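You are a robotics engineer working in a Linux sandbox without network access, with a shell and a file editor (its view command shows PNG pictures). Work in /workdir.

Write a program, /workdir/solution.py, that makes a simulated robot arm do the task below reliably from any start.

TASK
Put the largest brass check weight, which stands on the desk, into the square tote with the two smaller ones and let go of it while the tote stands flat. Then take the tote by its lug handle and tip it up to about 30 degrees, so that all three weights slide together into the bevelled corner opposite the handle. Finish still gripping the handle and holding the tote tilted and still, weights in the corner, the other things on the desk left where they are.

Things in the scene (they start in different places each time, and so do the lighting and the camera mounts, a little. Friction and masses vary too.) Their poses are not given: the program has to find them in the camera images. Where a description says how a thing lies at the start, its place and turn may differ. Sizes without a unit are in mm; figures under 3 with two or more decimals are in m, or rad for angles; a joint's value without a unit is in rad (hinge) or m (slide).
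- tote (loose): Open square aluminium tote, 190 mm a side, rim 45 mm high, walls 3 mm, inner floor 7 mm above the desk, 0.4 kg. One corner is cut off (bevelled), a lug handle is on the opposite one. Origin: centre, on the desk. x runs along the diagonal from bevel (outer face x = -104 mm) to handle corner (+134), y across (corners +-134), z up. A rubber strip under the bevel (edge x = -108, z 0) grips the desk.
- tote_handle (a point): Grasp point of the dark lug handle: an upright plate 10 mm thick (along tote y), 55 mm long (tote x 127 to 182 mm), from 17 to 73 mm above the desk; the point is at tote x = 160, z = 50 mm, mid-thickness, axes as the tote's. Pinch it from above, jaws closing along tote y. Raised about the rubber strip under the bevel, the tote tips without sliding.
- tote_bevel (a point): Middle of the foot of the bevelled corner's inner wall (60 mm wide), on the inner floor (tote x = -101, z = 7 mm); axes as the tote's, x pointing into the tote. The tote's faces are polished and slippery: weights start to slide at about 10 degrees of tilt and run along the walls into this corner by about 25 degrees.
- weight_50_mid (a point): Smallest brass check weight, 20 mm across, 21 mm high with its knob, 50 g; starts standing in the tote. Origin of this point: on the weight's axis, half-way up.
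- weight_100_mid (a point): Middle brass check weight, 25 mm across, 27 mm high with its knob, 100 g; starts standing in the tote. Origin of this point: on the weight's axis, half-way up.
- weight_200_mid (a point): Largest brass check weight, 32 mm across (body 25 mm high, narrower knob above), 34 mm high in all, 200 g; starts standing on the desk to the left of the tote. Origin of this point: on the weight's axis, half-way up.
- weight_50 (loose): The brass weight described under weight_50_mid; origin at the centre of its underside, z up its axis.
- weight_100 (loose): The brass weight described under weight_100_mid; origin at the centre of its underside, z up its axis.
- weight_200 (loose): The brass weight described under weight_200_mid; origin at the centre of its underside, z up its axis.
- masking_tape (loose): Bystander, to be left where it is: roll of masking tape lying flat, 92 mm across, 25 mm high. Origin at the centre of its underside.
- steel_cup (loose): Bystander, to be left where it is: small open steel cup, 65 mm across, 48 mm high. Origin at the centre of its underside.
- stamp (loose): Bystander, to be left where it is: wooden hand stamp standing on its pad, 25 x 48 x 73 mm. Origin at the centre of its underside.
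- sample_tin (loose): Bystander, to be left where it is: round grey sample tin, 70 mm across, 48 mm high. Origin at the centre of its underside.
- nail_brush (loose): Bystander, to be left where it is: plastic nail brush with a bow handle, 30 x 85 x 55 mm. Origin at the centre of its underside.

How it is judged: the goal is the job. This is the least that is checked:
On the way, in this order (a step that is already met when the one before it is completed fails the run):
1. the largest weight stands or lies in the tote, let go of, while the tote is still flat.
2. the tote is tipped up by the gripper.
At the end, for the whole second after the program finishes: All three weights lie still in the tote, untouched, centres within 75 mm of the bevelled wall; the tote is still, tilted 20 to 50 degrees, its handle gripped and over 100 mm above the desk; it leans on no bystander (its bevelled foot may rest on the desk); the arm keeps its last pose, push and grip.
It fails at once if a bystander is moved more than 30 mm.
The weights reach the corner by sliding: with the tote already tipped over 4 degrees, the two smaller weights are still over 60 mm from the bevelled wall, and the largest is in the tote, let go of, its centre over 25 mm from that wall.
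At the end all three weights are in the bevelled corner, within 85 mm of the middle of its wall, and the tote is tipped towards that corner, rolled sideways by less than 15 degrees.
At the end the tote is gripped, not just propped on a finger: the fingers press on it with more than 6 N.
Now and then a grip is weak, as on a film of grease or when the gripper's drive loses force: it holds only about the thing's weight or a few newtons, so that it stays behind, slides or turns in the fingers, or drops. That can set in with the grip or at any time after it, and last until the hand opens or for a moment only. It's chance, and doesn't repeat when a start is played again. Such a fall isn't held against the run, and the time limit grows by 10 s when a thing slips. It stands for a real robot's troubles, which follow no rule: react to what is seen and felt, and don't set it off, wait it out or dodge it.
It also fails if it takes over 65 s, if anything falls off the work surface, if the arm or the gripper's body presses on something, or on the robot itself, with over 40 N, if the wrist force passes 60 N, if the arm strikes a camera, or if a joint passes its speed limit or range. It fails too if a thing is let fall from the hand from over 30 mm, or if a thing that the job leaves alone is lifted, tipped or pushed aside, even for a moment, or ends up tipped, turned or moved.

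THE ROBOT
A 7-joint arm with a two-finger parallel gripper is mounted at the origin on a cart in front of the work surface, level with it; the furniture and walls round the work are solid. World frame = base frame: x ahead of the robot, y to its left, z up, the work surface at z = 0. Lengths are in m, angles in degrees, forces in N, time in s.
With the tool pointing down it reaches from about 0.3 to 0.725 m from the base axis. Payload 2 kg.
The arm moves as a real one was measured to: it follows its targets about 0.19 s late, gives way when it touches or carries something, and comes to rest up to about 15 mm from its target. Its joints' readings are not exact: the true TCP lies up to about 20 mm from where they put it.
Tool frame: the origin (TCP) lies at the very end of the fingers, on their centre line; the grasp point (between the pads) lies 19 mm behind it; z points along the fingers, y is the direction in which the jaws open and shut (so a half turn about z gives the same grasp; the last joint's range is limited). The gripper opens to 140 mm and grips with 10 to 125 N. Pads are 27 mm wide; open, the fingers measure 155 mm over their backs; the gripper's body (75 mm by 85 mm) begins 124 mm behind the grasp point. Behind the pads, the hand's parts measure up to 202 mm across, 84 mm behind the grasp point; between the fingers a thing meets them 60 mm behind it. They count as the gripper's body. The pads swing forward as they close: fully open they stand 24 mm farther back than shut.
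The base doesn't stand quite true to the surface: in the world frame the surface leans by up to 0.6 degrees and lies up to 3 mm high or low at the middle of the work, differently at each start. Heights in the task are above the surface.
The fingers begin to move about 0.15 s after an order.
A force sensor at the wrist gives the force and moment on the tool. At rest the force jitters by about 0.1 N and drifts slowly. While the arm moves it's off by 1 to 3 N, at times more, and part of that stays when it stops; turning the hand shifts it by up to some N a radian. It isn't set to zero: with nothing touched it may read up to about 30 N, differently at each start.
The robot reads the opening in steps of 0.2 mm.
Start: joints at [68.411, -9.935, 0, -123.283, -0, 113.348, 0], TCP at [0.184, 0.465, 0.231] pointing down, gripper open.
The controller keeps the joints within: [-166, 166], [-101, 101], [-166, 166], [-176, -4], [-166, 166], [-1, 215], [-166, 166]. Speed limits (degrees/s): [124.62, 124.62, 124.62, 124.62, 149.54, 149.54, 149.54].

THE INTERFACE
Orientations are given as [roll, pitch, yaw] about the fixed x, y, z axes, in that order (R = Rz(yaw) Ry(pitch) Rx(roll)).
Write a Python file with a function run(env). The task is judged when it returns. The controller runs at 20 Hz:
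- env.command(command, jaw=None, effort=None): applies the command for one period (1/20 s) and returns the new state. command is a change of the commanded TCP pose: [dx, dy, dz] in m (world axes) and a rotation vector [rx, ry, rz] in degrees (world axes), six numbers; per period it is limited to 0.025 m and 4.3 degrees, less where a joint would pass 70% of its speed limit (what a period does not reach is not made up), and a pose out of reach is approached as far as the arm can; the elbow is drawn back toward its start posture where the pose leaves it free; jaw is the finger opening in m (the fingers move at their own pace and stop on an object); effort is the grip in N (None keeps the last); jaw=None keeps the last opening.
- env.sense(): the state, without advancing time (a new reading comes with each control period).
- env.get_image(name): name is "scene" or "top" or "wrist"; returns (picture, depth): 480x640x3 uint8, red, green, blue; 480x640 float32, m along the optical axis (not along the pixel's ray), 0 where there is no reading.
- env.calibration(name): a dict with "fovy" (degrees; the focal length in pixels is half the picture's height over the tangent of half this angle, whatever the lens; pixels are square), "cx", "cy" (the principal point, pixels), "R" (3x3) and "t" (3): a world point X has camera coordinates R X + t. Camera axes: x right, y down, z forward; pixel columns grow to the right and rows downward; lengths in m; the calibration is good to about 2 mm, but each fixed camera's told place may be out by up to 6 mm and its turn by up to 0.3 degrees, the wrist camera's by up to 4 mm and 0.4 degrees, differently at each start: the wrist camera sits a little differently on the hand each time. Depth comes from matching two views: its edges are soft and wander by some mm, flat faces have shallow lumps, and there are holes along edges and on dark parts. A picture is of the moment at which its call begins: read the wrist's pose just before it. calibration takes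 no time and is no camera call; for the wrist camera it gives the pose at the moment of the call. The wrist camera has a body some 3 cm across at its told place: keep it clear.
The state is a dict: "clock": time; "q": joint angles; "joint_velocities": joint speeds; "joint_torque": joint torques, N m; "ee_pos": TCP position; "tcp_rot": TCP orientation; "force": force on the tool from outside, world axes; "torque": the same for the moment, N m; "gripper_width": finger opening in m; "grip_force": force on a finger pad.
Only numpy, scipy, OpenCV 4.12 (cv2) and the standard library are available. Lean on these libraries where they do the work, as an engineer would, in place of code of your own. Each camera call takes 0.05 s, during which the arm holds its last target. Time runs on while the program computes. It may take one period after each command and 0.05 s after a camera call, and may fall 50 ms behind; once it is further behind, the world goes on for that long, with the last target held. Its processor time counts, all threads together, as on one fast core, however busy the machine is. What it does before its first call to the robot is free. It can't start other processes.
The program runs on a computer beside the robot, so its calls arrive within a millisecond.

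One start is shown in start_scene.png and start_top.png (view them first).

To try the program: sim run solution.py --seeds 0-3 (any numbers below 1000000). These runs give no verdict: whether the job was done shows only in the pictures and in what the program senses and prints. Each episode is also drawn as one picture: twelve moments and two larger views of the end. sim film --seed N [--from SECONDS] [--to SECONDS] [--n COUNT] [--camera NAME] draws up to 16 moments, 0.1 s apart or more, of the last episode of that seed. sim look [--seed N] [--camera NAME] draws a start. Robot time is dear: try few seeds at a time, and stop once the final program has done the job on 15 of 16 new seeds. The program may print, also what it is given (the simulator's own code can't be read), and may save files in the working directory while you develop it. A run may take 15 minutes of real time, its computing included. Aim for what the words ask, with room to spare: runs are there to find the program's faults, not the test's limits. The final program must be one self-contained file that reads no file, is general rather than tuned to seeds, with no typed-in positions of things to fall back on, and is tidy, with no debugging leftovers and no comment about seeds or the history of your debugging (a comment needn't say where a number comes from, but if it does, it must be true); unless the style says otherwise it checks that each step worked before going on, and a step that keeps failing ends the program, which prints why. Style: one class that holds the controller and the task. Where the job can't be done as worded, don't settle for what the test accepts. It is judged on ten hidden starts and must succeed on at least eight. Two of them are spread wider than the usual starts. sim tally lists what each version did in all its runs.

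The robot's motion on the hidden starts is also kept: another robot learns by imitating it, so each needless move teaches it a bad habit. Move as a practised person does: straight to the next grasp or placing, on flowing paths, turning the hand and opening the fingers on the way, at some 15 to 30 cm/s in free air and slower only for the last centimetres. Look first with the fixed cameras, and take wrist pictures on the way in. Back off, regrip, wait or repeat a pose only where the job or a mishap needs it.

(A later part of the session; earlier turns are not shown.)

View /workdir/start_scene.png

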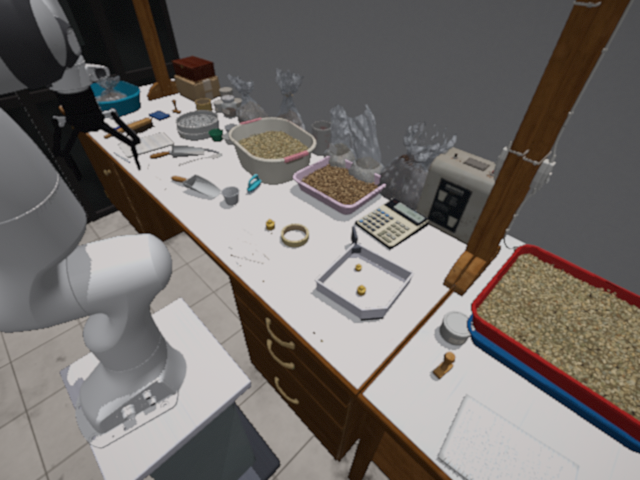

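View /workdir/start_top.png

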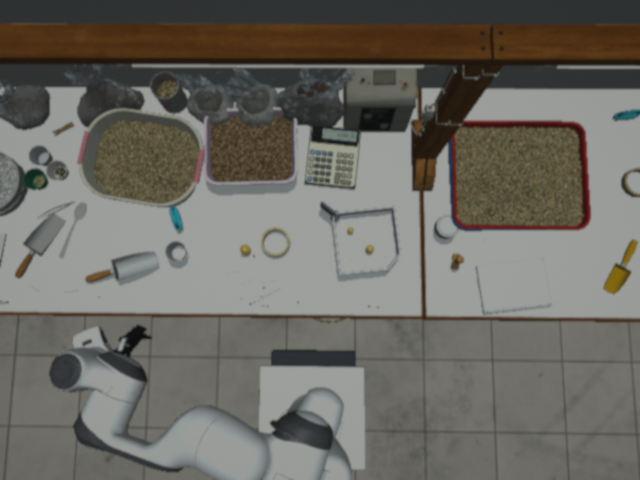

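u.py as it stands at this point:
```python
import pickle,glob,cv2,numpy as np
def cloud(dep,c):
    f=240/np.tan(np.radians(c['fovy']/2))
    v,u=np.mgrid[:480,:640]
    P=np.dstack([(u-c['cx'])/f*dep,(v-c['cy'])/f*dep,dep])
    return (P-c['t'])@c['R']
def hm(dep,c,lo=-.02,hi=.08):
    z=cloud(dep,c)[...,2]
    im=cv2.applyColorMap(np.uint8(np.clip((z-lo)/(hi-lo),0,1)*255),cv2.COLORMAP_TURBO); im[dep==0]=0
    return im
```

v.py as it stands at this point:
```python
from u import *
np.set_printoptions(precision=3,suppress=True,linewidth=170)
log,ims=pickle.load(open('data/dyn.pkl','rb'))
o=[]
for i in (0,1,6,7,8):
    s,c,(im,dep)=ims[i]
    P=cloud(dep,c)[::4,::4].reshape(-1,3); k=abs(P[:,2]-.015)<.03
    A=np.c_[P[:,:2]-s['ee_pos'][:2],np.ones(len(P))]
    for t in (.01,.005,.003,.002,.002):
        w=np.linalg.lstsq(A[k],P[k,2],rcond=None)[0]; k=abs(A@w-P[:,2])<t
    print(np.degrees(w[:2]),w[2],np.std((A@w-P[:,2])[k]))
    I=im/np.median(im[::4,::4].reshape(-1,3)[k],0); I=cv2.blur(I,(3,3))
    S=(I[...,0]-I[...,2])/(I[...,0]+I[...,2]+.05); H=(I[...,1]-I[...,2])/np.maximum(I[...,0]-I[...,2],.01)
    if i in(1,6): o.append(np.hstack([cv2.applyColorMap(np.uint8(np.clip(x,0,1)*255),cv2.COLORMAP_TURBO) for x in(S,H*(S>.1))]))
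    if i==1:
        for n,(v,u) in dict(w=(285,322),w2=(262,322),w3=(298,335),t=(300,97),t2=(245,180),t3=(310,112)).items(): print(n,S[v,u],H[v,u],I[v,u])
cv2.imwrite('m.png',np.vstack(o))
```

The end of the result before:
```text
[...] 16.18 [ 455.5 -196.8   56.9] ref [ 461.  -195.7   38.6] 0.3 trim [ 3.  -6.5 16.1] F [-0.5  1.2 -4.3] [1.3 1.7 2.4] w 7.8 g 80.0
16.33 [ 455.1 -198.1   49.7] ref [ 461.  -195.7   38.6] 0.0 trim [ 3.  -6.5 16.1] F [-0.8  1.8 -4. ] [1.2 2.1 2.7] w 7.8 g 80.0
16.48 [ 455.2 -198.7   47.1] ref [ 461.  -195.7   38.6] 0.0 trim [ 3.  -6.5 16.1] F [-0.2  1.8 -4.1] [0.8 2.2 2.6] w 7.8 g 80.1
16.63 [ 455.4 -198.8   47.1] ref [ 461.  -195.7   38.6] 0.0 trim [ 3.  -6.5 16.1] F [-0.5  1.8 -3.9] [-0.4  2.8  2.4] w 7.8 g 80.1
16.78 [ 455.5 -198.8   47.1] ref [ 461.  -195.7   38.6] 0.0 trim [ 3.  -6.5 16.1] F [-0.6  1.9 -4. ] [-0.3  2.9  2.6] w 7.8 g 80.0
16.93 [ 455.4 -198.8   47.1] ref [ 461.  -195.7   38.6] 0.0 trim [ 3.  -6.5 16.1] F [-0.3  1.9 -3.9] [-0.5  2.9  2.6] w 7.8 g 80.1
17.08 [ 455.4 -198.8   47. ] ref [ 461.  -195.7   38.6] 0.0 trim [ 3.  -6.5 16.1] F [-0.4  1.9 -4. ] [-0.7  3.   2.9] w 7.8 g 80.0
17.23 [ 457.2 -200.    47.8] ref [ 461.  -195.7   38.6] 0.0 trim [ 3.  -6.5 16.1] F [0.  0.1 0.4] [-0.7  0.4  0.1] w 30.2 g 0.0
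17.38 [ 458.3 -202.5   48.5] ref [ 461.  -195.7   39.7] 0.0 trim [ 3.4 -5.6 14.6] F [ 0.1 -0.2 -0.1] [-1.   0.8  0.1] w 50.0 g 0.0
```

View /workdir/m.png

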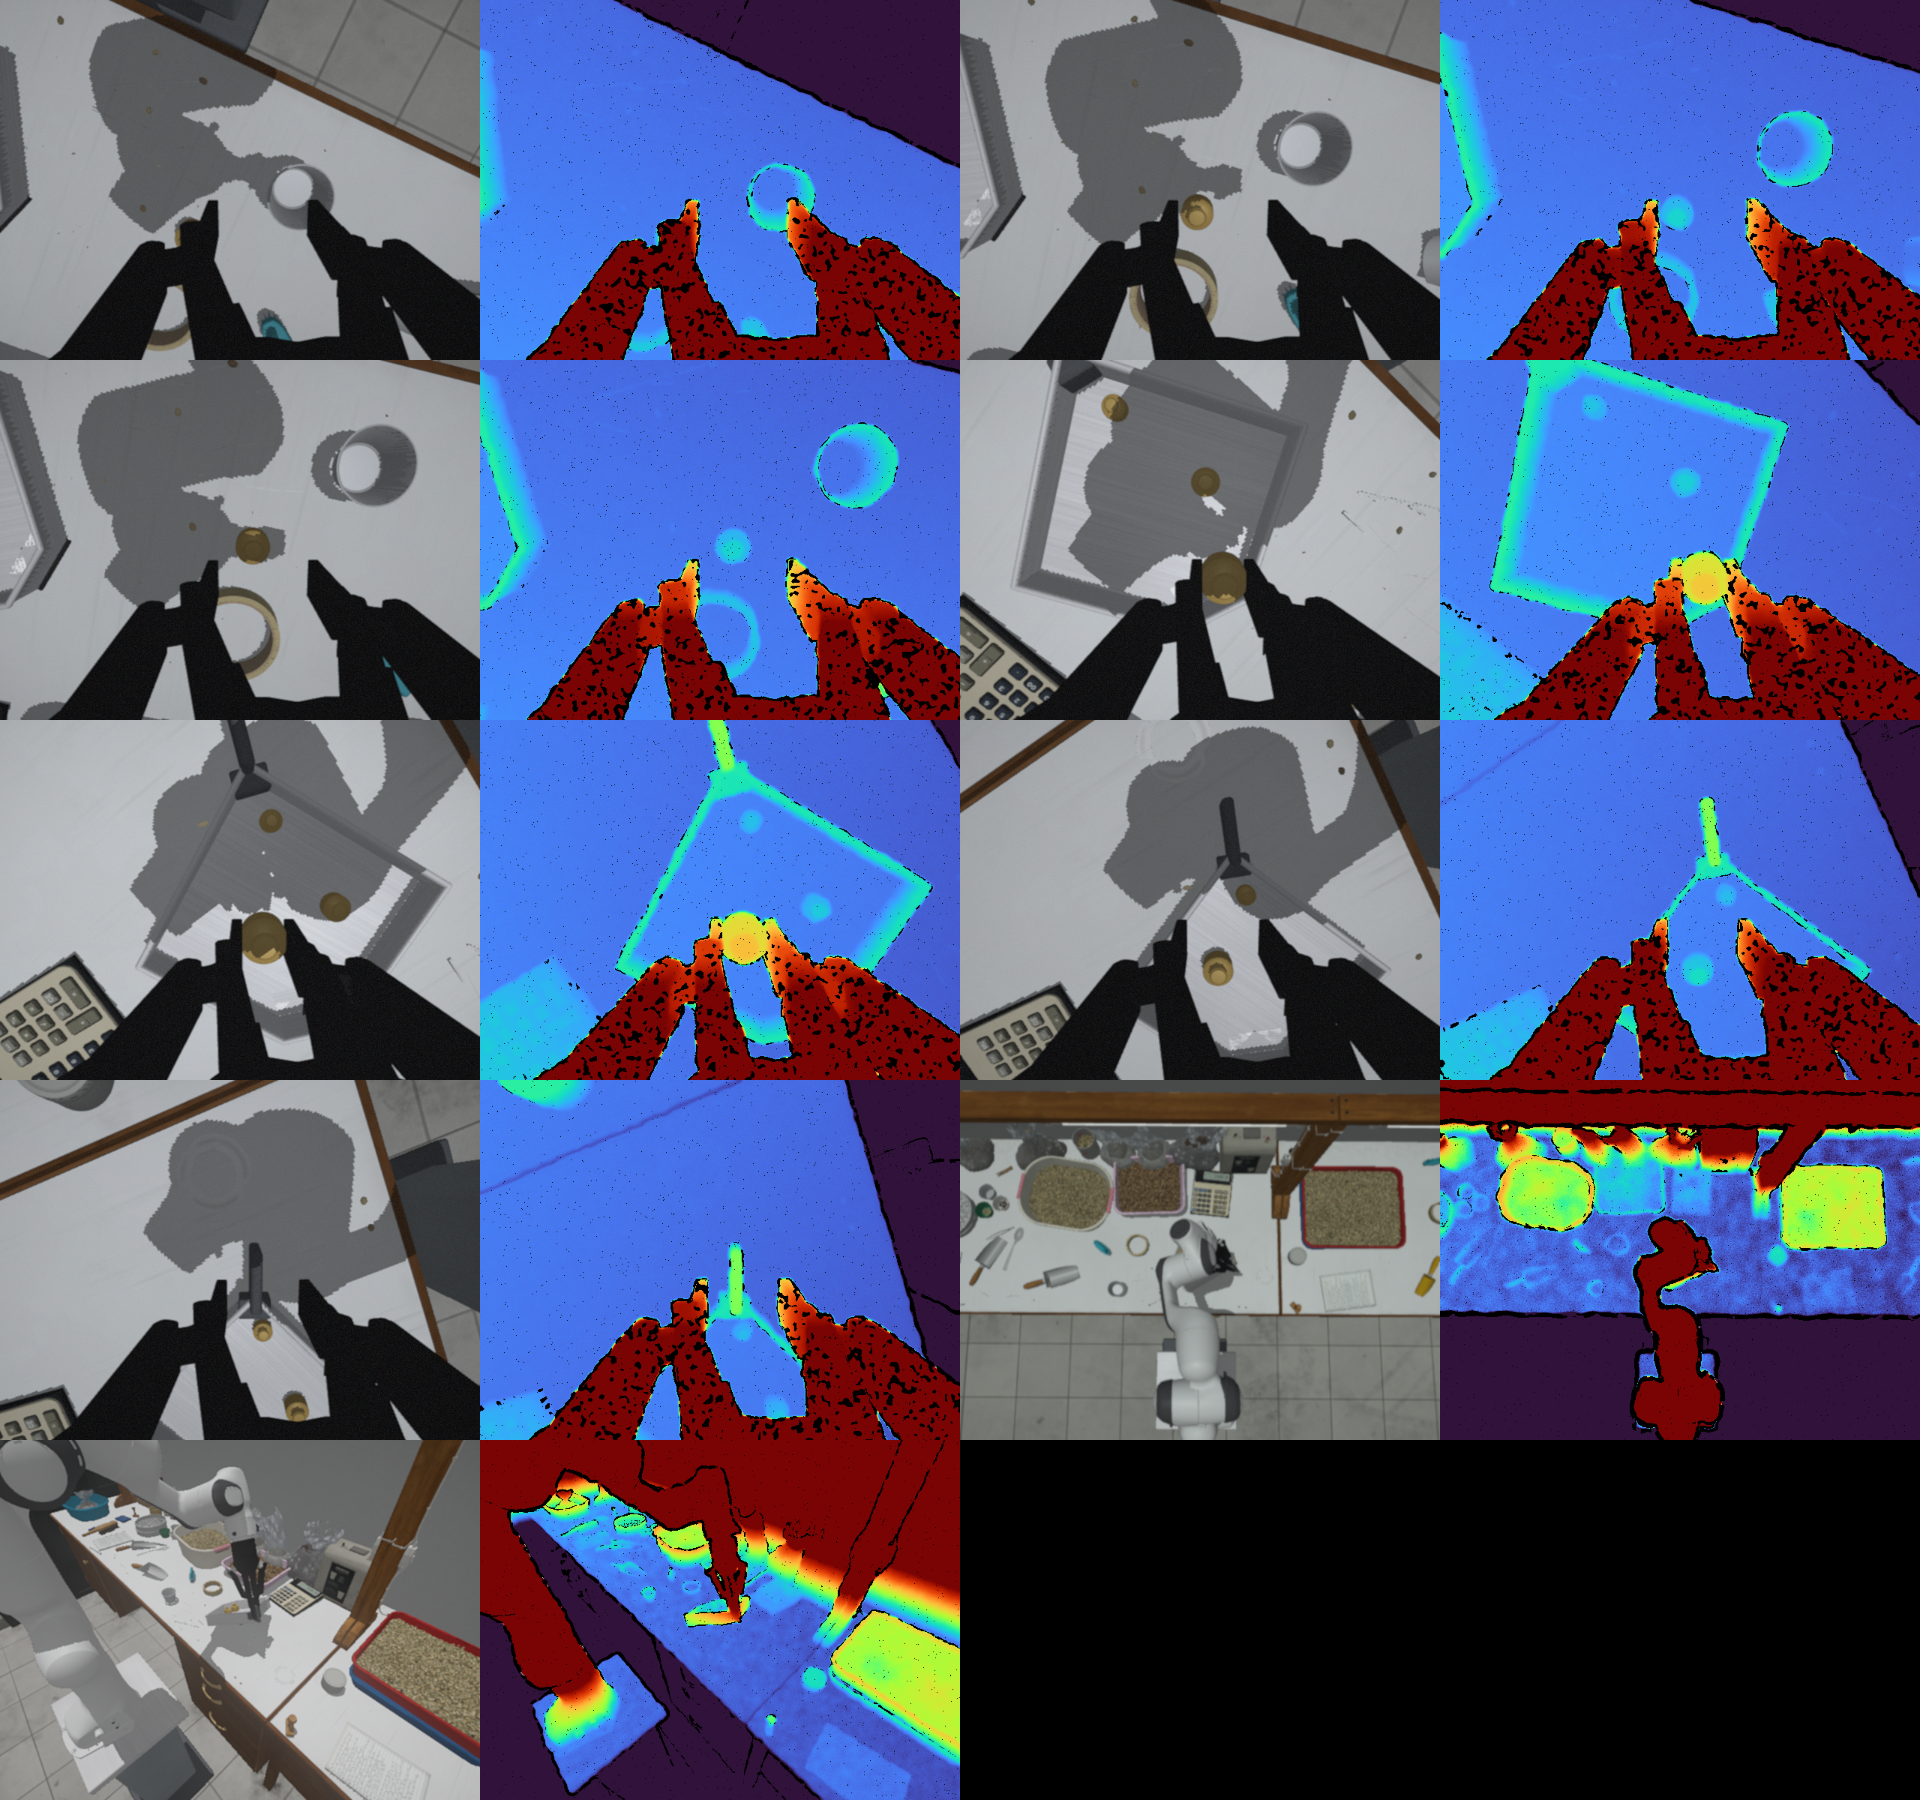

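```bash
cd /workdir; cat > v.py <<'E'
from u import *
from scipy.spatial.transform import Rotation as Ro
np.set_printoptions(precision=2,suppress=True,linewidth=170)
log,ims=pickle.load(open('data/dyn.pkl','rb'))
for i in (270,290,300,310,320,345): s=log[i][2]; print(s['clock'],s['tcp_rot'],s['force']-log[270][2]['force'],s['torque']-log[270][2]['torque'])
log,ims=pickle.load(open('data/r_7933.pkl','rb'))
R=lambda s:Ro.from_euler('xyz',s['tcp_rot'],degrees=True)
s0=[l[0] for l in log if l[0]['clock']>10.9][0]
ax=np.array([np.sin(-1.9413),-np.cos(-1.9413),0])
for i,l in enumerate(log):
    s=l[0]
    if 11<s['clock']<14.5 and i%3==0: print('%.2f'%s['clock'],'%.1f %.1f'%(np.degrees(log[i-4][3][6]),(R(s)*R(s0).inv()).as_rotvec(degrees=True)@ax),(s['torque']-s0['torque'])@ax,s['force']-s0['force'])
n,s,c,r=[x for x in ims if x[0]=='scene'][1]
cv2.imwrite('m.png',cv2.resize(r[0][200:340,260:420,::-1],None,fx=6,fy=6,interpolation=cv2.INTER_CUBIC))
E
python3 v.py
```

View /workdir/m.png

```text
13.9 [179.94  -0.36  69.04] [0. 0. 0.] [0. 0. 0.]
14.95 [179.85  -5.75  69.19] [-0.03 -0.19  0.23] [-0.28  0.12 -0.  ]
15.45 [-179.9   -14.07   69.13] [0.72 0.43 2.18] [-0.72  0.3  -0.01]
15.95 [-179.7   -22.43   69.05] [ 0.35 -0.07  2.8 ] [-1.15  0.48 -0.01]
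16.45 [-179.74  -27.87   69.06] [-0.13 -0.98  3.47] [-1.41  0.57 -0.02]
Traceback (most recent call last):
  File "/workdir/v.py", line 5, in <module>
    for i in (270,290,300,310,320,345): s=log[i][2]; print(s['clock'],s['tcp_rot'],s['force']-log[270][2]['force'],s['torque']-log[270][2]['torque'])
                                          ~~~^^^
IndexError: list index out of range
```

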